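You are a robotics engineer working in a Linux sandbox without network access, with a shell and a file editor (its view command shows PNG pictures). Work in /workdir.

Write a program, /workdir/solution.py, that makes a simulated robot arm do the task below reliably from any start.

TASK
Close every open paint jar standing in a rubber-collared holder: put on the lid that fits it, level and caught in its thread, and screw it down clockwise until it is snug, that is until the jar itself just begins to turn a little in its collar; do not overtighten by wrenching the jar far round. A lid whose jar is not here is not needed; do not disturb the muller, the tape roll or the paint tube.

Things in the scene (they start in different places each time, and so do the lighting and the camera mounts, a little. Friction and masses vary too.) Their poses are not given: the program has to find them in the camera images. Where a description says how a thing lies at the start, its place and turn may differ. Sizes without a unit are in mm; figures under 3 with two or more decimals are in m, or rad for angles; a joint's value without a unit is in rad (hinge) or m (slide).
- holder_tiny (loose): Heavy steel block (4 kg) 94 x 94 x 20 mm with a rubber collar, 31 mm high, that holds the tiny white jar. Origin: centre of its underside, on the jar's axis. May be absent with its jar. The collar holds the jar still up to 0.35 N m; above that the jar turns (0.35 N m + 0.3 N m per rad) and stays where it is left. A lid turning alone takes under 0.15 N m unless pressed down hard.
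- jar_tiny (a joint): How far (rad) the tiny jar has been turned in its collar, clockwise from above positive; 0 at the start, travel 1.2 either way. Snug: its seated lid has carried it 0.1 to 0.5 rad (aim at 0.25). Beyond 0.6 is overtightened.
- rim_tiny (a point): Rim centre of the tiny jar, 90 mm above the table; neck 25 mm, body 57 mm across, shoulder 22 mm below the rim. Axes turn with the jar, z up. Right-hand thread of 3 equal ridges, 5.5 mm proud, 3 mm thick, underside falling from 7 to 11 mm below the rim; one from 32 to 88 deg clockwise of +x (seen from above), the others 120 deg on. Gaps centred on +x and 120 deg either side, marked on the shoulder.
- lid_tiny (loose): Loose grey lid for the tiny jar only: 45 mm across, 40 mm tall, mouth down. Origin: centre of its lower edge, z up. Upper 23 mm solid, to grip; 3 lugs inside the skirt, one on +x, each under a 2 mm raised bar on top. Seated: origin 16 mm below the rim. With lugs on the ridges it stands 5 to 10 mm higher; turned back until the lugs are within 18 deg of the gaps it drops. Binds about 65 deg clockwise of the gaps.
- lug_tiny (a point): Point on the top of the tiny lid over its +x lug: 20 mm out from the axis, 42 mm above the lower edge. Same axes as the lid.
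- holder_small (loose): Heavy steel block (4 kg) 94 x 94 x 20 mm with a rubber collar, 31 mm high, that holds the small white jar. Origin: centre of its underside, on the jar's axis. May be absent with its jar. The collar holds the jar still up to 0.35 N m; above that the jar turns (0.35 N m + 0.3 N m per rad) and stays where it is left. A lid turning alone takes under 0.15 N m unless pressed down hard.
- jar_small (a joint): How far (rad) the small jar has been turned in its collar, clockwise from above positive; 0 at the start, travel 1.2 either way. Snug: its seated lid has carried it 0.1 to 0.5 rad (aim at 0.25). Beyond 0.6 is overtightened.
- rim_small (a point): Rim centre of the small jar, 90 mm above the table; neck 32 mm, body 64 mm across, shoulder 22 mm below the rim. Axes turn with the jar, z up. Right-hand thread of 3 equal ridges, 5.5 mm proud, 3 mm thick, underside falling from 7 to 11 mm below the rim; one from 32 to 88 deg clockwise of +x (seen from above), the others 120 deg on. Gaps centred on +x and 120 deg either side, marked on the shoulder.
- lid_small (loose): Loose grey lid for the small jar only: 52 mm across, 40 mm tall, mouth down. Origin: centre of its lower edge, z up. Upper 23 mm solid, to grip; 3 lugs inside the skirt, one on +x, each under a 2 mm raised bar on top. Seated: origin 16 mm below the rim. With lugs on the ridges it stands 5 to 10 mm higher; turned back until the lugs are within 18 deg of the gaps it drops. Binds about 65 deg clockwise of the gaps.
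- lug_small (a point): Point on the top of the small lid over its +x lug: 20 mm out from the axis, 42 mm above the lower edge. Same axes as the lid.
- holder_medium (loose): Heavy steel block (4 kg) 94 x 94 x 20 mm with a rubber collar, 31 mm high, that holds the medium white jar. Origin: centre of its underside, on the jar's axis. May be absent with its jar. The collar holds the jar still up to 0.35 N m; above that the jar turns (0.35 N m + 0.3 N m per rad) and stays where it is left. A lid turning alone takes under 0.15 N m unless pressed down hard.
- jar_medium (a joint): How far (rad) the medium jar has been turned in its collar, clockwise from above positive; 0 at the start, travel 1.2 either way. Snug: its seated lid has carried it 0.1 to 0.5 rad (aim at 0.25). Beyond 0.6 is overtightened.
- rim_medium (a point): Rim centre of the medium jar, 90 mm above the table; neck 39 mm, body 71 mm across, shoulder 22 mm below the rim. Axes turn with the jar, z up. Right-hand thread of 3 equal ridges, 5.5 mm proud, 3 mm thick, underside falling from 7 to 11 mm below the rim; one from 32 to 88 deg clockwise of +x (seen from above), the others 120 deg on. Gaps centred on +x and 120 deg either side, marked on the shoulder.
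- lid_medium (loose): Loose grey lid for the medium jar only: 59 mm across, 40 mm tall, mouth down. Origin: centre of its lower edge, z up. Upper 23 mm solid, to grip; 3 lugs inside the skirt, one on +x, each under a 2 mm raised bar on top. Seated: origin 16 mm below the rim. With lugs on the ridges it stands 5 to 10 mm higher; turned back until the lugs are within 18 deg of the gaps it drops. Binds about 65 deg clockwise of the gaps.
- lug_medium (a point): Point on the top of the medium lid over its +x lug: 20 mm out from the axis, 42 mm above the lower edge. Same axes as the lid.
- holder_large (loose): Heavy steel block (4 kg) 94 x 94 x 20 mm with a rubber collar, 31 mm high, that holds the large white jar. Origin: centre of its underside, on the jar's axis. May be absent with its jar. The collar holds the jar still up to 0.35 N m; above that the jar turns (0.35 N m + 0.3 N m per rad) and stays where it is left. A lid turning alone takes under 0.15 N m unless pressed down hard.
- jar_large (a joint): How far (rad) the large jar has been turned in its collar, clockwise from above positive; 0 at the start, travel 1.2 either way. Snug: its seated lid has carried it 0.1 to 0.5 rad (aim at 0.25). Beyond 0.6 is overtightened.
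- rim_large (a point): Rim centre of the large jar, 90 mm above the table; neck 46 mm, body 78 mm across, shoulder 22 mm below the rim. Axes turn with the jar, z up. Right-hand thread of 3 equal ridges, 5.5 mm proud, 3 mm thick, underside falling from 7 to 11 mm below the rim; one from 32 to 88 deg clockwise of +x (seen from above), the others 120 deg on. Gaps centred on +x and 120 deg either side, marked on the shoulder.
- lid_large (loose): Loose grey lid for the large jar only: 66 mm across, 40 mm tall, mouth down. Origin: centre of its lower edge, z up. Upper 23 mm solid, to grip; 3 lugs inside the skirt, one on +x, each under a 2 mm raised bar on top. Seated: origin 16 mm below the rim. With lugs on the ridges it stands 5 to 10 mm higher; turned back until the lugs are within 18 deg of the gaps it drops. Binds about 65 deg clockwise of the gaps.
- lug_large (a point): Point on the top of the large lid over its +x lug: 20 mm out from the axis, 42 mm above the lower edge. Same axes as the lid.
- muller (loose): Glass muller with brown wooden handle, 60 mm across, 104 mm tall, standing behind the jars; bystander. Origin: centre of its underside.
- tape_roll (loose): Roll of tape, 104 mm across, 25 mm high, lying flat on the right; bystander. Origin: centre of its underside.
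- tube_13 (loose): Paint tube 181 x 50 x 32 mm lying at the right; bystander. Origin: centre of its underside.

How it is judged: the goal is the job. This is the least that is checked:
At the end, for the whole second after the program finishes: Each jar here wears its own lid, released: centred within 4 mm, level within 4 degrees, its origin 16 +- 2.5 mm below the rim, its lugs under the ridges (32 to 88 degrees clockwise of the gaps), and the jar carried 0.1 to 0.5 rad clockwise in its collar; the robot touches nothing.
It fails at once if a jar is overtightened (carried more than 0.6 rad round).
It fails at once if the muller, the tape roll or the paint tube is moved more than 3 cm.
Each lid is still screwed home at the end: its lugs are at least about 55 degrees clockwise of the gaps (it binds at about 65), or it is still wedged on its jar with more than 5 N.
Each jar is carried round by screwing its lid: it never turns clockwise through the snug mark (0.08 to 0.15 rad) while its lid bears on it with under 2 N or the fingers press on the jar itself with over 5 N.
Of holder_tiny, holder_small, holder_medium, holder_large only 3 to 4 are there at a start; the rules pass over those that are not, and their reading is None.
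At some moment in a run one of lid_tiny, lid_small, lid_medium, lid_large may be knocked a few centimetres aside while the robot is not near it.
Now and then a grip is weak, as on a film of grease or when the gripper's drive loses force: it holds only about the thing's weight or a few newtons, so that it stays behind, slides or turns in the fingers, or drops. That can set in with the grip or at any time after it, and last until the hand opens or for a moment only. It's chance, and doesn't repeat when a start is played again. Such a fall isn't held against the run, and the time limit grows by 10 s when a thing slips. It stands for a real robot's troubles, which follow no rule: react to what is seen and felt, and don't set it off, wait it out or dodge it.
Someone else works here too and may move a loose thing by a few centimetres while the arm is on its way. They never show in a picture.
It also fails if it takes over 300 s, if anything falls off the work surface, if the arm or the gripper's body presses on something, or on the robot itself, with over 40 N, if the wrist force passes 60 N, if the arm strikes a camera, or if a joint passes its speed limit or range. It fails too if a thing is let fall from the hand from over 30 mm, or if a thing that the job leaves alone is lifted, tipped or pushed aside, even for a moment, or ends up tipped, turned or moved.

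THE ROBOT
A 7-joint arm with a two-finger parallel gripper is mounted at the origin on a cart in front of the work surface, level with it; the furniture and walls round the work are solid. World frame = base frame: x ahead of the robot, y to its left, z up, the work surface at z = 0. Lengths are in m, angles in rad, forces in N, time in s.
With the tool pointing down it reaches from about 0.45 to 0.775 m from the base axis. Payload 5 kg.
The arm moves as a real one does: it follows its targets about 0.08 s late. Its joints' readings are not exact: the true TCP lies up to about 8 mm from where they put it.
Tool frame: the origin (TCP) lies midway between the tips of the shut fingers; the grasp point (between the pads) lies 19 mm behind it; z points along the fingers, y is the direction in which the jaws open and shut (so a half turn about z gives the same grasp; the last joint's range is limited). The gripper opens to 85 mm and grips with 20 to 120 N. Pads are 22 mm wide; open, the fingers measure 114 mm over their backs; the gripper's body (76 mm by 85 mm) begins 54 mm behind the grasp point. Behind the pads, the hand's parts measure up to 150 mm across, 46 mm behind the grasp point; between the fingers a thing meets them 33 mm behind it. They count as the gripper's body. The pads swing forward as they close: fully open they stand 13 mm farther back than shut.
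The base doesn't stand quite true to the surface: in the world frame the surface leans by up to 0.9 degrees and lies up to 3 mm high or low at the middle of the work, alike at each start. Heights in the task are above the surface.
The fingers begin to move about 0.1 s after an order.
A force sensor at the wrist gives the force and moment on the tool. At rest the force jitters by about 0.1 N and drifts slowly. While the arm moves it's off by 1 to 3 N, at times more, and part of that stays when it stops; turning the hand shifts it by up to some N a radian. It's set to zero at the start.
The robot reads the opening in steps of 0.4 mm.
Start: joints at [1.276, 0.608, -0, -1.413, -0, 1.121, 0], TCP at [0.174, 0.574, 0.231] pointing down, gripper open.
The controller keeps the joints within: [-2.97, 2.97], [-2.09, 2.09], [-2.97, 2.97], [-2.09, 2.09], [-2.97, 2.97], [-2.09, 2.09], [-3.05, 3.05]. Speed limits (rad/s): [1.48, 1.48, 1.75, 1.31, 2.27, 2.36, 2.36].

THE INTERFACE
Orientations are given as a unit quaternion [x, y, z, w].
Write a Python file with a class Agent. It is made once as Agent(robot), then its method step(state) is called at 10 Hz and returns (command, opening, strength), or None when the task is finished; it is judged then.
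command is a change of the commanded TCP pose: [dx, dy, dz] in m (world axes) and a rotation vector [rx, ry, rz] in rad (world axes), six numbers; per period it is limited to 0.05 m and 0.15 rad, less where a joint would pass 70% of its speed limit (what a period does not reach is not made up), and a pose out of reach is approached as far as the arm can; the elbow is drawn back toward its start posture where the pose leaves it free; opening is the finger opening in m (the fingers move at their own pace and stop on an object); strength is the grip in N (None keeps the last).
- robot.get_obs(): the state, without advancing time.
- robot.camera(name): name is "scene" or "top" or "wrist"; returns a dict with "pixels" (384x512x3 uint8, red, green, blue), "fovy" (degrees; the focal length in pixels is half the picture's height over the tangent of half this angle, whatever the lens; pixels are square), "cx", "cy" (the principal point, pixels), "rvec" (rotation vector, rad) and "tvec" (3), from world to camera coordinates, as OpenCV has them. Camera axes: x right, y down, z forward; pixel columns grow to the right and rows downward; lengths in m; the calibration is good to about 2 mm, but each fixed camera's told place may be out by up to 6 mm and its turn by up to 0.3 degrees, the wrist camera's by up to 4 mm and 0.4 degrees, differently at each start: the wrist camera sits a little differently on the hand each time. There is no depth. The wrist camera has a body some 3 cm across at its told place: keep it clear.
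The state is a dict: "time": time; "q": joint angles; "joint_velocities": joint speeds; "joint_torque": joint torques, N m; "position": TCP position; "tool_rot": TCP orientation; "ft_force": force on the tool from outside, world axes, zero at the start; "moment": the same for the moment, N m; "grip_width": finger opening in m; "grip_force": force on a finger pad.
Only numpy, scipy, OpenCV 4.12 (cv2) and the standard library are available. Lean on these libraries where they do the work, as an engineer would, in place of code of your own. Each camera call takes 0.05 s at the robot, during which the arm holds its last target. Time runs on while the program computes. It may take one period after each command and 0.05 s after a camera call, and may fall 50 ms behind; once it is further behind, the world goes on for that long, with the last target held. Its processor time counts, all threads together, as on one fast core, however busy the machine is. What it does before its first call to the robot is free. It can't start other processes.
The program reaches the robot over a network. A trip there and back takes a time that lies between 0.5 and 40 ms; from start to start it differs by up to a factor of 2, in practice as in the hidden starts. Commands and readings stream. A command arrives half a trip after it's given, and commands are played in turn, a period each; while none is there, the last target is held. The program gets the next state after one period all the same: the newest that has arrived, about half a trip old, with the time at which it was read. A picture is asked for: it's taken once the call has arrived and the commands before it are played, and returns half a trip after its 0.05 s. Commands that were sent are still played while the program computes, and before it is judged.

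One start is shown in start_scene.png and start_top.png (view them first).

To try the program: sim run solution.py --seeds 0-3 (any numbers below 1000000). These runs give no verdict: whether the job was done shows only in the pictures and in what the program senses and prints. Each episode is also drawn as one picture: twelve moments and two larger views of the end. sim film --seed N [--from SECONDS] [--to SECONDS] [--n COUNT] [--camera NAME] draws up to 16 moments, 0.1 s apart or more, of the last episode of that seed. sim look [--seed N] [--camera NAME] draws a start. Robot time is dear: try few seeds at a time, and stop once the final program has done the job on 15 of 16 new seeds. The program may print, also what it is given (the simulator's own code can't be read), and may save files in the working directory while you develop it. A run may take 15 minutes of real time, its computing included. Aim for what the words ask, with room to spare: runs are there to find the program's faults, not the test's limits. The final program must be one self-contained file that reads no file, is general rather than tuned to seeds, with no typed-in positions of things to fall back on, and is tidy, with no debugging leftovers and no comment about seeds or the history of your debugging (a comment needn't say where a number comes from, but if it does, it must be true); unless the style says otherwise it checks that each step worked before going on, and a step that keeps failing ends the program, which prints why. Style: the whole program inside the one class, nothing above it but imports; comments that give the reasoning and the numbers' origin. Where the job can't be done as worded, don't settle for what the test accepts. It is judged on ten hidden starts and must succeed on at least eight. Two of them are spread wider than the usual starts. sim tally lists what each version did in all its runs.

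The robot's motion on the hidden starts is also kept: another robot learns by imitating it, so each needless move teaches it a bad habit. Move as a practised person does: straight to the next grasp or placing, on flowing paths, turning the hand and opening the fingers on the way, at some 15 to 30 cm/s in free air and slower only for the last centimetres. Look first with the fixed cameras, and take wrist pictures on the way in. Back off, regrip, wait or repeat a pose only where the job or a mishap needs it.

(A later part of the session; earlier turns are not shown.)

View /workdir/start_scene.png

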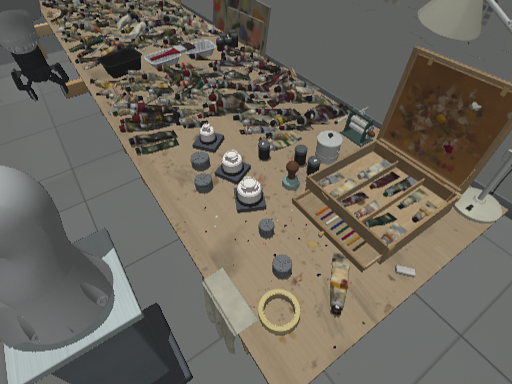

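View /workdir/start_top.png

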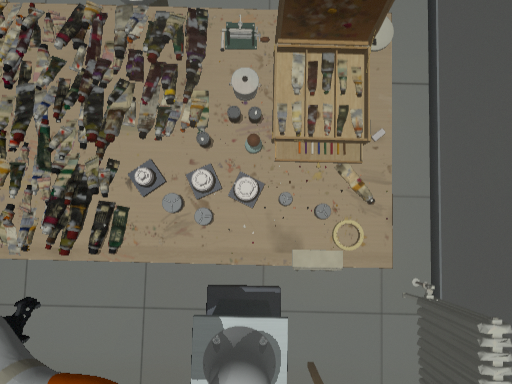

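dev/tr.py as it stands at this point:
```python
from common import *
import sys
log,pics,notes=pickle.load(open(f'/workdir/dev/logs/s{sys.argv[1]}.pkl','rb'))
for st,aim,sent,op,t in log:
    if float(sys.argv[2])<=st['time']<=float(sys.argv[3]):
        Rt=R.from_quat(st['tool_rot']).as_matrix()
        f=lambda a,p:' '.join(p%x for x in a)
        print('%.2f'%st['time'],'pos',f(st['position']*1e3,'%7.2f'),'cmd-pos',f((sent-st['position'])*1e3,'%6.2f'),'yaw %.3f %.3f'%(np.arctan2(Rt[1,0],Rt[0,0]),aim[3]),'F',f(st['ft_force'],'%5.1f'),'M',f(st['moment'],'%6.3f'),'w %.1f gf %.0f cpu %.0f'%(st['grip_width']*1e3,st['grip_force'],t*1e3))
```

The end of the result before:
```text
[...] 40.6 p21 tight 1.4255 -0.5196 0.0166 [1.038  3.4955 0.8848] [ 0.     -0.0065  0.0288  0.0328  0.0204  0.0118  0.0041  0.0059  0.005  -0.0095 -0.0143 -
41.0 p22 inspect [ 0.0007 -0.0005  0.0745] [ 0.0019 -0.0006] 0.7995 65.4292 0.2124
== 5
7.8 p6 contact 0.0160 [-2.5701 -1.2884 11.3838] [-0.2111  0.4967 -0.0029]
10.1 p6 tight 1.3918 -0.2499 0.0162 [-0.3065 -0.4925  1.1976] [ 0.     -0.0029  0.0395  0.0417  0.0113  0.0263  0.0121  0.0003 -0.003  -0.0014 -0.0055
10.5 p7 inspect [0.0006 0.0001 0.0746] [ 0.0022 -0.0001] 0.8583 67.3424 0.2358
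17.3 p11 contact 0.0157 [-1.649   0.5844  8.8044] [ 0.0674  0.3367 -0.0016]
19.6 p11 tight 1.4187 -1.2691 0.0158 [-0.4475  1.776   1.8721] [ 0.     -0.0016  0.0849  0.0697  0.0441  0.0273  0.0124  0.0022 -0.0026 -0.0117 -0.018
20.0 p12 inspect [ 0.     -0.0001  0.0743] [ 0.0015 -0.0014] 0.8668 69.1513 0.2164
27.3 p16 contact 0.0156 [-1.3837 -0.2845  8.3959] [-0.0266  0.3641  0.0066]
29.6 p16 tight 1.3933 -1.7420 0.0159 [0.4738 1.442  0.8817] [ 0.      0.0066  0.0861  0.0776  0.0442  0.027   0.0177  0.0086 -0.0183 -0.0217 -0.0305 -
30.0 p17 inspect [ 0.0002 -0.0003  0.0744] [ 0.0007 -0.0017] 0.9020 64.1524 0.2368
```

View /workdir/pics/film_29_2.png

```bash
cd /workdir/dev; tail -n +9 logs/s2.txt | cut -c1-230 | head -60; python3 tr.py 2 2.5 14
```

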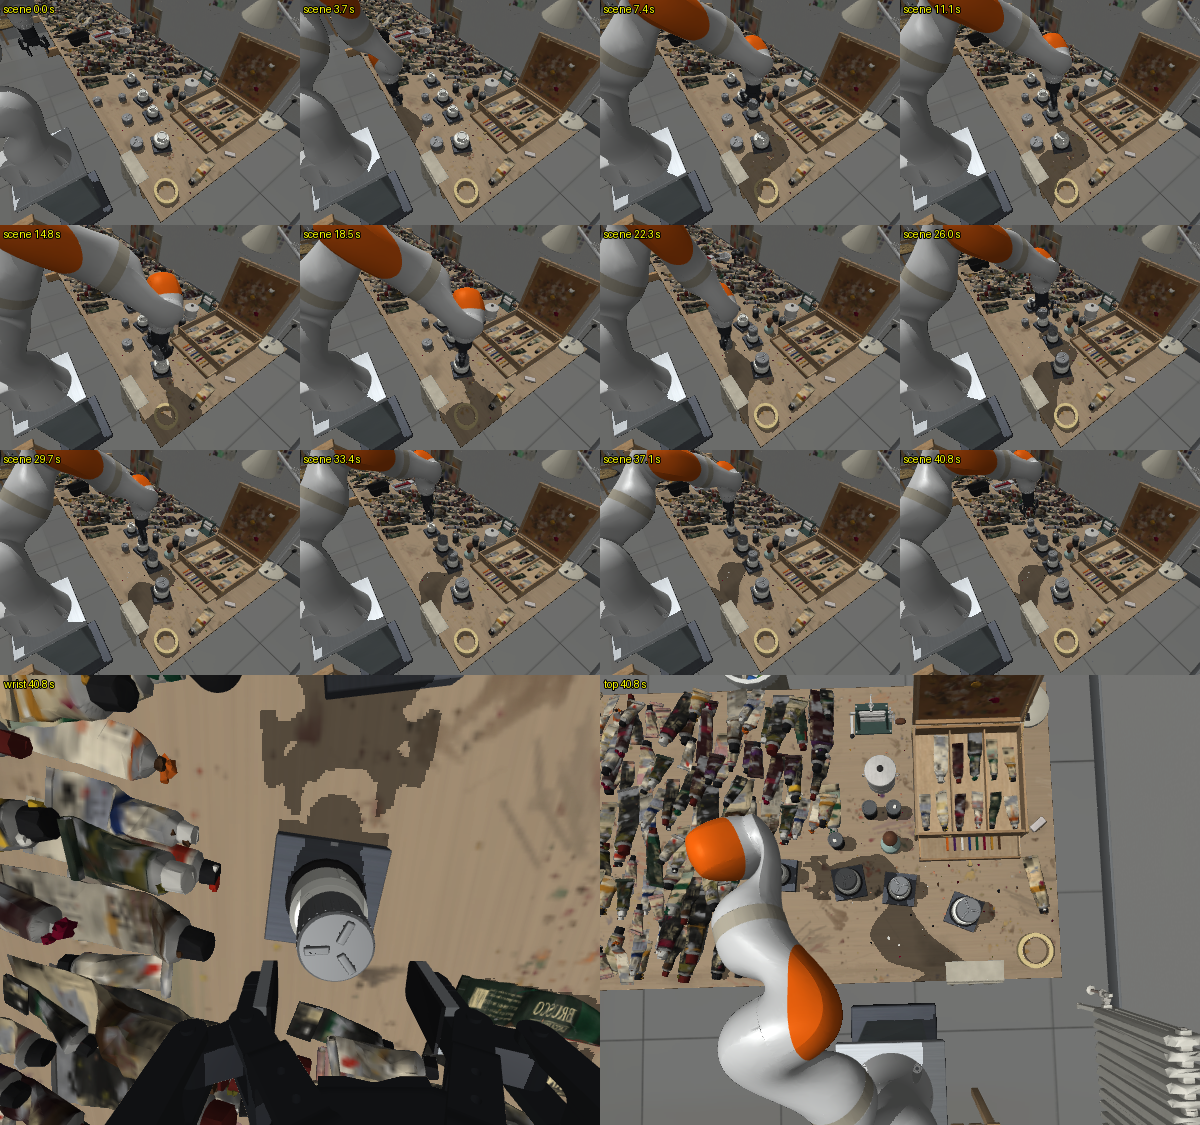

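```text
 [2.5523 2.2506 2.218  2.1066]]
0.0 p2 calib [ 0.0032 -0.0022  0.001 ] 0.8690
2.0 p3 locate lid 1 0.0160 [ 0.362   0.2472 -0.0037] [0.0011 0.0016] 0.8409 83
2.0 p3 bars 70.0000 0.7078
2.4 p4 locate lid 1 0.0160 [ 0.3623  0.2494 -0.002 ] [0.0014 0.0015] 0.6823 82
2.4 p4 bars 72.0000 0.6265
5.4 p5 best raised lid [0.5639 0.0083 0.1357] [0.001  0.0019] 0.7346 81
5.4 p5 bars 108.0000 0.8021
5.4 p5 held [0.0007 0.0002 0.0074] 60.0196 0.0000
5.4 p5 locate jar 1 0.0160 [ 0.5994 -0.035  -0.001 ] [0.0012 0.0001] 0.9018 122
5.4 p5 ticks [ 0.349  -0.1575 -0.6906 -0.68  ]
5.9 p6 best raised lid [ 0.6008 -0.0363  0.1224] [0.0004 0.0015] 0.6880 81
5.9 p6 bars 116.0000 0.8262
5.9 p6 held [0.0009 0.0001 0.0072] 62.5427 0.0000
5.9 p6 locate jar 1 0.0160 [ 0.5995 -0.0338 -0.0005] [-0.0002  0.0004] 0.9330 118
5.9 p6 ticks [ 1.8687 -0.1575 -1.2906 -1.28  ]
8.4 p6 contact 0.0151 [-2.042   0.0009  8.8104] [0.041  0.4063 0.009 ]
10.6 p6 tight 1.3486 -0.4796 0.0153 [-3.0819  1.1338  1.6235] [0.     0.009  0.0816 0.0728 0.0597 0.0511 0.0404 0.0284 0.0299 0.0316 0.0216 0.0138 0.006  0.0259 0.0697 0.1444 0.2789 0.3657 0.377  0.3812 0.3993 0.4003 0.3998]
11.0 p7 best raised lid [ 0.5986 -0.0333  0.0741] [ 0.0022 -0.0002] 0.8330 81
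11.0 p7 bars 34.0000 0.7774
11.0 p7 locate jar 1 0.0160 [ 0.5982 -0.0332 -0.0005] [0.0008 0.0019] 0.9055 128
11.0 p7 ticks [ 1.8687 -0.7575 -1.8906 -1.88  ]
11.0 p7 inspect [ 0.0004 -0.      0.0745] [ 0.0022 -0.0002] 0.8330 68.8249 0.1662
11.8 p8 locate lid 3 0.0160 [ 0.4174 -0.1575 -0.0017] [0.001  0.0012] 0.7974 61
11.8 p8 bars 78.0000 0.4539
11.8 p8 locate jar 3 0.0160 [ 0.5266 -0.2237  0.0012] [0.0018 0.0009] 0.8586 132
11.8 p8 ticks [ 0.9082 -0.0608  0.     -0.68  ]
12.2 p9 locate lid 3 0.0160 [ 0.4202 -0.1578  0.0021] [0.0013 0.001 ] 0.8796 80
12.2 p9 bars 76.0000 0.9488
14.5 p10 best raised lid [ 0.4831 -0.1966  0.1352] [0.0017 0.001 ] 0.7144 79
14.5 p10 bars 90.0000 0.9052
14.5 p10 held [0.0002 0.0002 0.0056] 86.1109 0.0000
14.5 p10 locate jar 3 0.0160 [ 0.5298 -0.2237  0.0024] [0.0001 0.0013] 0.9029 100
14.5 p10 ticks [ 0.9082 -0.0608 -0.6    -1.28  ]
14.9 p11 best raised lid [ 0.5252 -0.2221  0.1277] [0.0019 0.0009] 0.7841 79
14.9 p11 bars 96.0000 0.8149
14.9 p11 held [0.0002 0.0002 0.0055] 86.3920 0.0000
14.9 p11 locate jar 3 0.0160 [ 0.5294 -0.2228  0.0015] [-0.0011  0.0013] 0.8966 104
14.9 p11 ticks [ 0.9082 -0.0608 -1.2    -1.88  ]
17.4 p11 contact 0.0151 [-2.0309  1.2708 10.5628] [ 0.2164  0.4838 -0.0209]
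19.6 p11 tight 1.3631 -1.1844 0.0152 [-1.9719  3.0789  1.7119] [ 0.     -0.0209  0.127   0.1093  0.0786  0.0597  0.0629  0.0497  0.039   0.0324  0.0298  0.0191  0.0057  0.0308  0.0683  0.109   0.2416  0.3536  0.3665  0.373   0.400
20.0 p12 best raised lid [ 0.5289 -0.2221  0.0762] [ 0.0017 -0.001 ] 0.9035 79
20.0 p12 bars 20.0000 0.9027
20.0 p12 locate jar 3 0.0160 [ 0.5285 -0.2217  0.0019] [0.0012 0.0022] 0.8838 101
20.0 p12 ticks [ 0.9082 -0.6608 -1.8    -1.88  ]
20.0 p12 inspect [ 0.0003 -0.0003  0.0743] [ 0.0017 -0.001 ] 0.9035 65.5593 0.1881
20.9 p13 locate lid 2 0.0160 [0.4556 0.0167 0.0028] [-0.0001  0.0014] 0.8293 47
20.9 p13 bars 24.0000 0.3495
21.2 p14 locate lid 2 0.0160 [0.4545 0.0164 0.0002] [0.0001 0.0007] 0.8317 82
21.2 p14 bars 24.0000 0.9740
24.2 p15 best raised lid [0.5956 0.0942 0.1346] [0.0004 0.0019] 0.8180 80
24.2 p15 bars 112.0000 0.9960
24.2 p15 held [0.0013 0.0001 0.0072] 66.8098 0.0000
24.2 p15 locate jar 2 0.0160 [ 0.6217  0.1153 -0.0006] [ 0.0005 -0.0011] 0.8965 107
24.2 p15 ticks [ 0.2006 -0.139  -0.6236 -0.68  ]
24.6 p16 best raised lid [0.6222 0.1109 0.1259] [-0.0002  0.0019] 0.8102 80
24.6 p16 bars 6.0000 0.8329
24.6 p16 held [0.0012 0.0001 0.0072] 65.6093 0.0000
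24.6 p16 locate jar 2 0.0160 [ 0.6214  0.115  -0.0008] [-0.0003 -0.0004] 0.9275 111
24.6 p16 ticks [ 0.2006 -0.139  -1.221  -1.28  ]
2.62 pos  365.67  247.20   95.37 cmd-pos  -3.14   0.76 -25.29 yaw 0.240 0.240 F  -0.1  -0.5   3.1 M  0.002 -0.058 -0.013 w 70.1 gf 0 cpu 0
2.72 pos  364.02  247.54   83.41 cmd-pos  -1.79   1.13 -25.37 yaw 0.240 0.240 F  -1.2  -0.4  -0.5 M  0.004  0.006 -0.017 w 70.1 gf 0 cpu 0
2.82 pos  362.73  248.02   70.35 cmd-pos  -0.40   1.19 -23.75 yaw 0.240 0.240 F  -1.7  -1.0  -0.8 M  0.001  0.003 -0.008 w 70.1 gf 0 cpu 0
2.92 pos  362.32  248.65   58.21 cmd-pos   0.04   0.74 -22.92 yaw 0.240 0.240 F  -1.1  -0.2  -0.1 M  0.011  0.006 -0.009 w 70.1 gf 0 cpu 0
3.02 pos  362.36  249.17   46.71 cmd-pos  -0.00   0.22 -22.67 yaw 0.240 0.240 F  -0.7  -0.7  -0.1 M  0.009 -0.014 -0.010 w 70.1 gf 0 cpu 0
3.12 pos  362.40  249.36   35.38 cmd-pos  -0.05   0.03 -20.72 yaw 0.240 0.240 F  -0.6  -0.4   0.1 M  0.010 -0.014 -0.003 w 70.1 gf 0 cpu 0
3.22 pos  362.38  249.38   24.37 cmd-pos  -0.02   0.01 -15.33 yaw 0.240 0.240 F  -0.9  -1.2  -0.5 M  0.012 -0.006 -0.007 w 70.1 gf 0 cpu 0
3.32 pos  362.32  249.35   15.22 cmd-pos   0.04   0.05  -8.06 yaw 0.240 0.240 F  -0.7  -1.0  -0.7 M  0.007 -0.017 -0.013 w 70.1 gf 0 cpu 0
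3.42 pos  362.30  249.33    9.58 cmd-pos   0.05   0.06  -2.42 yaw 0.240 0.240 F  -0.8  -0.6  -0.9 M  0.007 -0.006 -0.009 w 70.1 gf 0 cpu 0
3.52 pos  362.29  249.34    7.40 cmd-pos   0.07   0.05  -0.24 yaw 0.240 0.240 F  -0.5  -0.5  -0.3 M  0.002 -0.014 -0.013 w 70.1 gf 0 cpu 0
3.62 pos  362.34  249.36    7.15 cmd-pos   0.02   0.03   0.02 yaw 0.240 0.240 F  -0.8  -0.6   0.2 M  0.005 -0.008 -0.013 w 60.6 gf 0 cpu 0
3.72 pos  362.38  249.45    7.28 cmd-pos  -0.02  -0.06   4.30 yaw 0.240 0.240 F  -3.0  -1.5  13.1 M -0.136  0.441 -0.089 w 52.6 gf 18 cpu 1
3.82 pos  362.32  249.41    7.84 cmd-pos   0.03  -0.02  16.98 yaw 0.240 0.240 F  -1.1  -0.7  -1.9 M -0.006  0.009 -0.012 w 52.6 gf 21 cpu 0
3.92 pos  362.20  249.30   12.68 cmd-pos   1.44  -1.45  32.68 yaw 0.240 0.263 F  -1.0  -0.4  -3.0 M  0.002  0.003 -0.020 w 52.6 gf 21 cpu 0
4.02 pos  362.36  249.13   25.62 cmd-pos   6.56  -7.64  39.91 yaw 0.241 0.312 F  -1.1  -0.0  -3.5 M  0.030  0.009 -0.005 w 52.6 gf 21 cpu 0
4.12 pos  364.12  247.31   45.09 cmd-pos  15.53 -18.73  34.11 yaw 0.246 0.361 F  -2.3   0.4  -0.7 M  0.086  0.053 -0.019 w 52.6 gf 21 cpu 1
4.22 pos  369.66  240.97   64.48 cmd-pos  24.88 -30.32  23.42 yaw 0.263 0.410 F  -2.1   1.5   0.6 M  0.118  0.081 -0.014 w 52.6 gf 21 cpu 0
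4.32 pos  380.24  228.40   78.43 cmd-pos  30.63 -37.39  16.45 yaw 0.295 0.459 F  -1.7   1.0   0.6 M  0.083  0.062 -0.018 w 52.6 gf 21 cpu 0
4.42 pos  394.76  210.89   87.60 cmd-pos  32.43 -39.54  14.27 yaw 0.338 0.508 F  -2.2  -0.6  -0.8 M  0.037  0.015 -0.014 w 52.6 gf 21 cpu 0
4.52 pos  410.88  191.41   94.81 cmd-pos  32.63 -39.70  14.04 yaw 0.385 0.557 F  -1.6  -0.4   0.2 M -0.000 -0.007 -0.014 w 52.6 gf 21 cpu 0
4.62 pos  427.18  171.72  101.77 cmd-pos  32.65 -39.67  14.06 yaw 0.434 0.605 F  -0.6  -1.3   0.1 M -0.003 -0.010 -0.010 w 52.6 gf 21 cpu 0
4.72 pos  443.51  152.06  108.75 cmd-pos  32.65 -39.66  14.07 yaw 0.483 0.654 F  -0.2  -1.1   0.0 M -0.011 -0.022 -0.005 w 52.6 gf 21 cpu 0
4.82 pos  459.84  132.41  115.73 cmd-pos  32.65 -39.66  14.08 yaw 0.532 0.703 F   0.0   0.3  -1.1 M -0.006 -0.001 -0.018 w 52.6 gf 21 cpu 1
4.92 pos  476.17  112.76  122.71 cmd-pos  32.70 -39.74  13.39 yaw 0.581 0.752 F  -0.7  -1.1  -1.4 M -0.003 -0.002 -0.010 w 52.6 gf 21 cpu 0
5.02 pos  492.51   93.10  129.61 cmd-pos  32.90 -39.98  10.93 yaw 0.630 0.801 F  -1.0  -0.7  -1.3 M -0.003 -0.000 -0.014 w 52.6 gf 21 cpu 0
5.12 pos  508.94   73.36  135.78 cmd-pos  33.21 -40.40   6.88 yaw 0.678 0.850 F  -0.5  -1.2  -1.0 M  0.001 -0.013 -0.011 w 52.6 gf 21 cpu 0
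5.22 pos  525.50   53.44  140.17 cmd-pos  33.54 -40.80   2.96 yaw 0.727 0.899 F  -0.2  -0.6  -1.3 M  0.001 -0.005 -0.016 w 52.6 gf 21 cpu 0
5.32 pos  542.24   33.29  142.44 cmd-pos  33.71 -41.02   0.69 yaw 0.776 0.948 F  -0.1  -0.1  -1.5 M -0.008 -0.016 -0.002 w 52.6 gf 21 cpu 0
5.42 pos  559.08   12.98  143.08 cmd-pos  30.86 -37.56  -1.25 yaw 0.825 0.940 F  -1.2   0.3  -0.9 M  0.005 -0.012 -0.002 w 52.6 gf 21 cpu 71
5.60 pos  577.68   -9.85  142.84 cmd-pos  20.41 -24.55  -4.85 yaw 0.879 0.932 F  -3.5   4.4  -0.5 M  0.251  0.175 -0.019 w 52.6 gf 21 cpu 0
5.70 pos  589.25  -23.44  141.56 cmd-pos  11.15 -13.76  -9.96 yaw 0.911 0.925 F   1.4  -2.0  -0.1 M -0.100 -0.091 -0.005 w 52.6 gf 21 cpu 1
5.80 pos  597.36  -33.57  137.70 cmd-pos   2.43  -2.93 -13.77 yaw 0.931 0.917 F   1.6  -2.4  -0.3 M -0.122 -0.108 -0.007 w 52.6 gf 21 cpu 0
5.90 pos  600.03  -36.94  131.44 cmd-pos  -0.75   1.08 -14.65 yaw 0.934 0.901 F   0.7  -1.7  -0.4 M -0.063 -0.070 -0.004 w 52.6 gf 21 cpu 70
6.08 pos  599.71  -36.44  122.99 cmd-pos  -0.74   1.11 -12.31 yaw 0.927 0.885 F  -0.2  -0.5   1.2 M -0.011 -0.030 -0.008 w 52.6 gf 21 cpu 0
6.17 pos  599.34  -35.89  116.96 cmd-pos  -0.49   0.98 -11.38 yaw 0.919 0.869 F  -0.2  -0.1  -0.8 M  0.013 -0.007 -0.005 w 52.6 gf 21 cpu 0
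6.28 pos  598.96  -35.34  110.81 cmd-pos  -0.13   0.74  -9.05 yaw 0.907 0.869 F  -0.3  -0.9  -1.2 M  0.007 -0.006 -0.004 w 52.6 gf 21 cpu 0
6.38 pos  598.80  -34.92  105.73 cmd-pos   0.02   0.49  -6.25 yaw 0.893 0.869 F  -0.3  -0.0  -1.4 M -0.002 -0.005 -0.007 w 52.6 gf 21 cpu 0
6.47 pos  598.76  -34.61  101.93 cmd-pos   0.05   0.24  -4.32 yaw 0.881 0.869 F  -0.2  -0.1  -1.1 M  0.006 -0.012 -0.012 w 52.6 gf 21 cpu 0
6.58 pos  598.76  -34.44   99.49 cmd-pos   0.05   0.07  -2.98 yaw 0.873 0.869 F  -0.1  -0.5  -1.3 M -0.005 -0.008 -0.007 w 52.6 gf 21 cpu 1
6.67 pos  598.76  -34.36   97.68 cmd-pos   0.05  -0.00  -2.26 yaw 0.870 0.869 F  -0.3  -0.4  -1.3 M  0.001 -0.007 -0.012 w 52.6 gf 21 cpu 0
6.78 pos  598.77  -34.39   96.48 cmd-pos   0.04   0.02  -2.17 yaw 0.869 0.869 F  -0.1  -0.2  -1.0 M  0.007 -0.009 -0.011 w 52.6 gf 21 cpu 1
6.88 pos  598.78  -34.38   95.38 cmd-pos   0.03   0.01  -2.17 yaw 0.869 0.869 F  -0.1  -0.5  -0.5 M  0.002 -0.016 -0.005 w 52.6 gf 21 cpu 0
6.97 pos  598.78  -34.37   94.29 cmd-pos   0.03  -0.00  -2.17 yaw 0.869 0.869 F  -0.3  -0.5  -0.8 M  0.006 -0.009  0.001 w 52.6 gf 21 cpu 0
7.08 pos  598.79  -34.37   93.19 cmd-pos   0.03  -0.00  -2.18 yaw 0.869 0.869 F  -0.1  -0.3  -0.9 M  0.007 -0.015 -0.010 w 52.6 gf 21 cpu 0
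7.17 pos  598.79  -34.37   92.09 cmd-pos   0.03  -0.00  -2.18 yaw 0.869 0.869 F  -0.1  -0.2  -0.8 M  0.001 -0.013  0.002 w 52.6 gf 21 cpu 0
7.28 pos  598.78  -34.36   90.99 cmd-pos   0.03  -0.00  -2.17 yaw 0.869 0.869 F  -0.3  -0.6  -0.4 M -0.002 -0.010 -0.003 w 52.6 gf 21 cpu 0
7.38 pos  598.78  -34.37   89.89 cmd-pos   0.03  -0.00  -2.17 yaw 0.869 0.869 F  -0.4  -0.2  -0.8 M  0.008 -0.018  0.003 w 52.6 gf 21 cpu 0
7.47 pos  598.78  -34.37   88.79 cmd-pos   0.03  -0.00  -2.17 yaw 0.869 0.869 F  -0.4  -0.5  -0.8 M  0.006 -0.011 -0.002 w 52.6 gf 21 cpu 0
7.58 pos  598.78  -34.37   87.69 cmd-pos   0.03  -0.00  -2.17 yaw 0.869 0.869 F  -0.1  -0.4  -0.8 M  0.006 -0.013 -0.008 w 52.6 gf 21 cpu 0
7.67 pos  598.79  -34.37   86.59 cmd-pos   0.02  -0.00  -2.18 yaw 0.869 0.869 F  -0.1  -0.6  -0.8 M  0.009 -0.007 -0.005 w 52.6 gf 21 cpu 0
7.78 pos  598.78  -34.36   85.49 cmd-pos   0.03  -0.01  -2.17 yaw 0.869 0.869 F  -0.2  -0.2  -1.0 M -0.001 -0.017 -0.006 w 52.6 gf 21 cpu 0
7.88 pos  598.78  -34.37   84.39 cmd-pos   0.03  -0.00  -1.57 yaw 0.869 0.869 F  -0.4  -0.5  -0.8 M -0.002 -0.018 -0.012 w 52.6 gf 21 cpu 0
7.97 pos  598.77  -34.37   83.36 cmd-pos   0.04  -0.00  -1.04 yaw 0.869 0.869 F  -0.3  -0.5  -0.9 M  0.006 -0.016 -0.008 w 52.6 gf 21 cpu 1
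8.07 pos  598.77  -34.37   82.78 cmd-pos   0.04  -0.00  -0.96 yaw 0.869 0.869 F  -0.3  -0.3  -0.6 M -0.002 -0.012 -0.007 w 52.6 gf 21 cpu 0
8.18 pos  598.78  -34.36   82.28 cmd-pos   0.03  -0.00  -0.97 yaw 0.869 0.869 F  -0.2  -0.5  -0.8 M  0.009 -0.018 -0.003 w 52.6 gf 21 cpu 0
8.28 pos  598.81  -34.36   81.83 cmd-pos   0.01  -0.01  -0.20 yaw 0.869 0.869 F  -0.9  -0.4   3.1 M  0.038  0.119 -0.006 w 52.6 gf 21 cpu 0
8.38 pos  598.86  -34.36   81.60 cmd-pos  -0.09   0.04   0.05 yaw 0.869 0.809 F  -2.2  -0.1   7.7 M  0.047  0.394 -0.003 w 52.6 gf 22 cpu 0
8.47 pos  598.87  -34.29   81.88 cmd-pos  -0.14   0.03  -0.17 yaw 0.860 0.719 F  -2.4   0.4   9.7 M  0.233  0.532  0.070 w 51.1 gf 61 cpu 0
8.57 pos  598.92  -34.33   81.91 cmd-pos  -0.24   0.15  -0.17 yaw 0.804 0.629 F  -0.8  -0.6   7.0 M  0.016  0.134  0.061 w 51.1 gf 61 cpu 0
8.68 pos  598.89  -34.30   81.92 cmd-pos  -0.25   0.20  -0.16 yaw 0.719 0.539 F  -0.3  -0.5   6.1 M -0.071  0.041  0.048 w 51.1 gf 61 cpu 0
8.78 pos  598.83  -34.22   81.91 cmd-pos  -0.21   0.20  -0.14 yaw 0.630 0.449 F  -0.6  -1.1   4.8 M -0.059  0.034  0.039 w 51.1 gf 61 cpu 0
8.88 pos  598.77  -34.13   81.90 cmd-pos  -0.17   0.19  -0.12 yaw 0.540 0.359 F  -0.5  -1.0   3.7 M -0.038  0.012  0.029 w 51.1 gf 62 cpu 0
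8.97 pos  598.72  -34.04   81.88 cmd-pos  -0.13   0.19  -0.10 yaw 0.450 0.269 F  -0.5  -0.9   3.3 M -0.033 -0.010  0.017 w 51.1 gf 62 cpu 0
9.07 pos  598.68  -33.95   81.87 cmd-pos  -0.10   0.19  -0.09 yaw 0.360 0.179 F  -0.9  -0.9   2.6 M -0.044 -0.011  0.018 w 51.1 gf 62 cpu 1
9.18 pos  598.65  -33.87   81.85 cmd-pos  -0.08   0.19  -0.08 yaw 0.270 0.089 F  -0.5  -0.7   1.7 M -0.036 -0.029  0.020 w 51.1 gf 62 cpu 0
9.28 pos  598.64  -33.78   81.83 cmd-pos  -0.05   0.19  -0.08 yaw 0.180 -0.001 F  -0.5  -0.9   1.2 M -0.028 -0.030  0.010 w 51.1 gf 62 cpu 0
9.38 pos  598.63  -33.70   81.81 cmd-pos  -0.03   0.15  -0.07 yaw 0.090 -0.051 F  -0.7  -0.8   1.5 M -0.033 -0.046  0.002 w 51.1 gf 62 cpu 0
9.47 pos  598.64  -33.60   81.79 cmd-pos  -0.03   0.10  -0.06 yaw 0.006 -0.101 F  -0.5  -0.7   1.0 M -0.033 -0.049 -0.006 w 51.1 gf 62 cpu 0
9.57 pos  598.62  -33.53   81.77 cmd-pos  -0.00   0.08  -0.06 yaw -0.050 -0.151 F  -1.1  -0.7   0.5 M  0.040  0.051  0.014 w 51.1 gf 62 cpu 0
9.68 pos  598.55  -33.44   81.72 cmd-pos   0.09   0.03  -0.02 yaw -0.100 -0.201 F  -1.8   0.5   0.5 M  0.170  0.204  0.058 w 51.1 gf 62 cpu 0
9.78 pos  598.50  -33.35   81.67 cmd-pos   0.16  -0.02   0.00 yaw -0.150 -0.251 F  -2.3   0.4  -0.5 M  0.234  0.287  0.132 w 51.1 gf 62 cpu 0
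9.88 pos  598.46  -33.27   81.61 cmd-pos   0.21  -0.05   0.04 yaw -0.200 -0.301 F  -2.6   0.9  -1.8 M  0.276  0.308  0.267 w 51.1 gf 62 cpu 0
9.97 pos  598.44  -33.21   81.54 cmd-pos   0.26  -0.07   0.07 yaw -0.250 -0.351 F  -2.5   0.6  -1.5 M  0.273  0.355  0.354 w 51.1 gf 63 cpu 0
10.07 pos  598.44  -33.15   81.52 cmd-pos   0.27  -0.08   0.06 yaw -0.300 -0.401 F  -3.0   0.9  -1.4 M  0.300  0.410  0.365 w 51.1 gf 63 cpu 0
10.18 pos  598.45  -33.10   81.49 cmd-pos   0.27  -0.08   0.06 yaw -0.350 -0.451 F  -3.3   1.3  -1.0 M  0.322  0.460  0.369 w 51.1 gf 63 cpu 0
10.28 pos  598.45  -33.05   81.46 cmd-pos   0.26  -0.11   0.06 yaw -0.400 -0.480 F  -3.3   1.1  -1.0 M  0.304  0.484  0.387 w 51.1 gf 63 cpu 0
10.38 pos  598.47  -33.00   81.44 cmd-pos   0.22  -0.15   0.06 yaw -0.447 -0.480 F  -3.9   1.2  -0.3 M  0.309  0.523  0.390 w 51.1 gf 63 cpu 0
10.47 pos  598.49  -32.99   81.43 cmd-pos   0.18  -0.15   0.05 yaw -0.475 -0.480 F  -3.5   0.9  -0.3 M  0.252  0.465  0.388 w 51.1 gf 63 cpu 0
10.57 pos  598.49  -32.98   81.43 cmd-pos   0.18  -0.16   0.05 yaw -0.479 -0.480 F  -3.3   1.0   0.5 M  0.257  0.454  0.388 w 51.1 gf 63 cpu 1
10.68 pos  598.49  -32.99   81.44 cmd-pos   0.18  -0.16   0.05 yaw -0.479 -0.480 F  -3.2   1.1   1.0 M  0.263  0.461  0.397 w 51.1 gf 63 cpu 0
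10.78 pos  598.60  -33.10   81.41 cmd-pos   0.07  -0.05   4.44 yaw -0.480 -0.480 F  -1.3  -0.4   0.3 M -0.006 -0.029 -0.012 w 60.2 gf 0 cpu 0
10.88 pos  598.57  -33.13   82.01 cmd-pos   0.10  -0.02  16.97 yaw -0.480 -0.480 F  -1.7  -0.5  -1.0 M  0.007 -0.016 -0.003 w 70.1 gf 0 cpu 0
10.97 pos  598.47  -33.11   86.86 cmd-pos  -3.54  -2.75  29.63 yaw -0.480 -0.444 F  -1.4  -0.1  -2.0 M  0.011 -0.009 -0.017 w 70.1 gf 0 cpu 111
11.15 pos  598.12  -33.41  101.16 cmd-pos -14.40 -10.59  28.46 yaw -0.479 -0.408 F  -0.9   0.7  -4.2 M  0.056 -0.056 -0.008 w 70.1 gf 0 cpu 0
11.25 pos  593.97  -36.40  115.74 cmd-pos -28.94 -21.16  18.26 yaw -0.471 -0.371 F   0.1   1.1   0.8 M  0.083 -0.135 -0.021 w 78.9 gf 0 cpu 0
11.35 pos  583.16  -44.59  128.47 cmd-pos -40.56 -29.24   5.53 yaw -0.453 -0.335 F   0.0   1.0   1.8 M  0.087 -0.131 -0.024 w 83.8 gf 0 cpu 0
11.45 pos  565.01  -57.92  133.49 cmd-pos -44.84 -32.19   0.51 yaw -0.424 -0.299 F   0.0   0.6   1.8 M  0.050 -0.078 -0.020 w 83.8 gf 0 cpu 0
11.55 pos  542.97  -73.94  134.05 cmd-pos -45.24 -32.45  -0.05 yaw -0.390 -0.263 F  -1.0  -0.4   0.4 M  0.007 -0.011 -0.013 w 83.8 gf 0 cpu 0
11.65 pos  520.48  -90.25  134.04 cmd-pos -44.98 -32.26  -1.45 yaw -0.354 -0.227 F  -1.2  -0.6  -0.3 M  0.012 -0.027 -0.015 w 83.8 gf 0 cpu 0
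11.75 pos  498.08 -106.53  133.85 cmd-pos -44.38 -31.80  -5.64 yaw -0.318 -0.191 F  -0.9   0.0   0.8 M  0.008 -0.018 -0.011 w 83.8 gf 0 cpu 0
11.85 pos  475.91 -122.65  132.24 cmd-pos -40.30 -28.40 -12.31 yaw -0.282 -0.191 F  -0.8  -1.4   1.4 M -0.002 -0.022 -0.012 w 83.8 gf 0 cpu 49
12.03 pos  451.61 -140.10  127.21 cmd-pos -27.30 -17.95 -18.78 yaw -0.242 -0.191 F   3.0   2.4   2.1 M  0.163 -0.244 -0.021 w 83.8 gf 0 cpu 0
12.13 pos  436.80 -150.40  119.53 cmd-pos -17.23  -9.09 -24.24 yaw -0.217 -0.191 F  -2.1  -1.7   0.1 M -0.080  0.060 -0.011 w 83.8 gf 0 cpu 0
12.23 pos  425.31 -157.43  108.23 cmd-pos  -6.73  -0.97 -26.27 yaw -0.200 -0.191 F  -1.8  -2.6   0.5 M -0.083  0.078 -0.018 w 83.8 gf 0 cpu 25
12.42 pos  419.48 -159.43   93.53 cmd-pos  -0.93   1.62 -23.82 yaw -0.192 -0.191 F  -0.9  -0.7   3.1 M -0.024 -0.045 -0.012 w 83.8 gf 0 cpu 0
12.52 pos  418.91 -158.56   82.22 cmd-pos   0.34   0.87 -23.79 yaw -0.191 -0.191 F  -0.9  -1.2  -0.2 M  0.006 -0.010 -0.002 w 83.8 gf 0 cpu 0
12.62 pos  418.69 -157.88   69.94 cmd-pos   1.27   0.12 -22.46 yaw -0.191 -0.191 F  -1.2  -1.0   0.1 M  0.004 -0.012 -0.013 w 83.8 gf 0 cpu 0
12.72 pos  419.28 -157.72   58.56 cmd-pos   0.91  -0.07 -22.23 yaw -0.191 -0.191 F  -0.8  -0.6   0.4 M  0.005 -0.020 -0.012 w 83.8 gf 0 cpu 0
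12.82 pos  419.94 -157.77   47.55 cmd-pos   0.26  -0.02 -22.46 yaw -0.191 -0.191 F  -1.0  -0.0   0.4 M  0.000 -0.024 -0.019 w 83.8 gf 0 cpu 0
12.92 pos  420.21 -157.80   36.41 cmd-pos  -0.02   0.01 -20.70 yaw -0.191 -0.191 F  -1.7  -0.3   0.1 M  0.006 -0.022 -0.014 w 83.8 gf 0 cpu 0
13.02 pos  420.20 -157.80   25.42 cmd-pos  -0.01   0.02 -15.33 yaw -0.191 -0.191 F  -1.1  -0.4  -0.2 M  0.012 -0.015 -0.024 w 83.8 gf 0 cpu 0
13.12 pos  420.14 -157.76   16.27 cmd-pos   0.06  -0.02  -8.05 yaw -0.191 -0.191 F  -1.1  -0.4  -0.7 M  0.010 -0.003 -0.018 w 83.8 gf 0 cpu 0
13.22 pos  420.11 -157.76   10.62 cmd-pos   0.08  -0.03  -2.41 yaw -0.191 -0.191 F  -1.2  -0.6  -1.1 M  0.003 -0.022 -0.009 w 83.8 gf 0 cpu 0
13.32 pos  420.11 -157.75    8.45 cmd-pos   0.08  -0.03  -0.24 yaw -0.191 -0.191 F  -1.0  -0.3  -0.3 M  0.004 -0.016 -0.015 w 83.8 gf 0 cpu 0
13.42 pos  420.16 -157.77    8.19 cmd-pos   0.03  -0.02   0.02 yaw -0.191 -0.191 F  -1.2  -0.6   0.1 M -0.002 -0.020 -0.005 w 75.1 gf 0 cpu 0
13.52 pos  420.20 -157.72    8.31 cmd-pos  -0.01  -0.06   4.13 yaw -0.191 -0.191 F  -3.6   1.3  13.5 M  0.186  0.556  0.116 w 65.5 gf 19 cpu 2
13.62 pos  420.14 -157.74    8.84 cmd-pos   0.05  -0.04  16.28 yaw -0.191 -0.191 F  -1.2  -0.7  -1.8 M -0.004 -0.006 -0.011 w 65.5 gf 23 cpu 0
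13.72 pos  420.02 -157.70   13.49 cmd-pos   0.50  -0.29  32.74 yaw -0.191 -0.165 F  -1.4  -0.8  -3.4 M  0.007 -0.003 -0.019 w 65.5 gf 23 cpu 0
13.82 pos  420.05 -157.72   26.06 cmd-pos   1.78  -1.07  45.39 yaw -0.191 -0.115 F  -1.4  -0.7  -3.4 M  0.010 -0.003 -0.013 w 65.5 gf 23 cpu 0
13.92 pos  420.61 -157.99   46.52 cmd-pos   3.82  -2.40  50.03 yaw -0.185 -0.065 F  -1.3  -0.1  -1.9 M  0.019 -0.014 -0.023 w 65.5 gf 23 cpu 0
```

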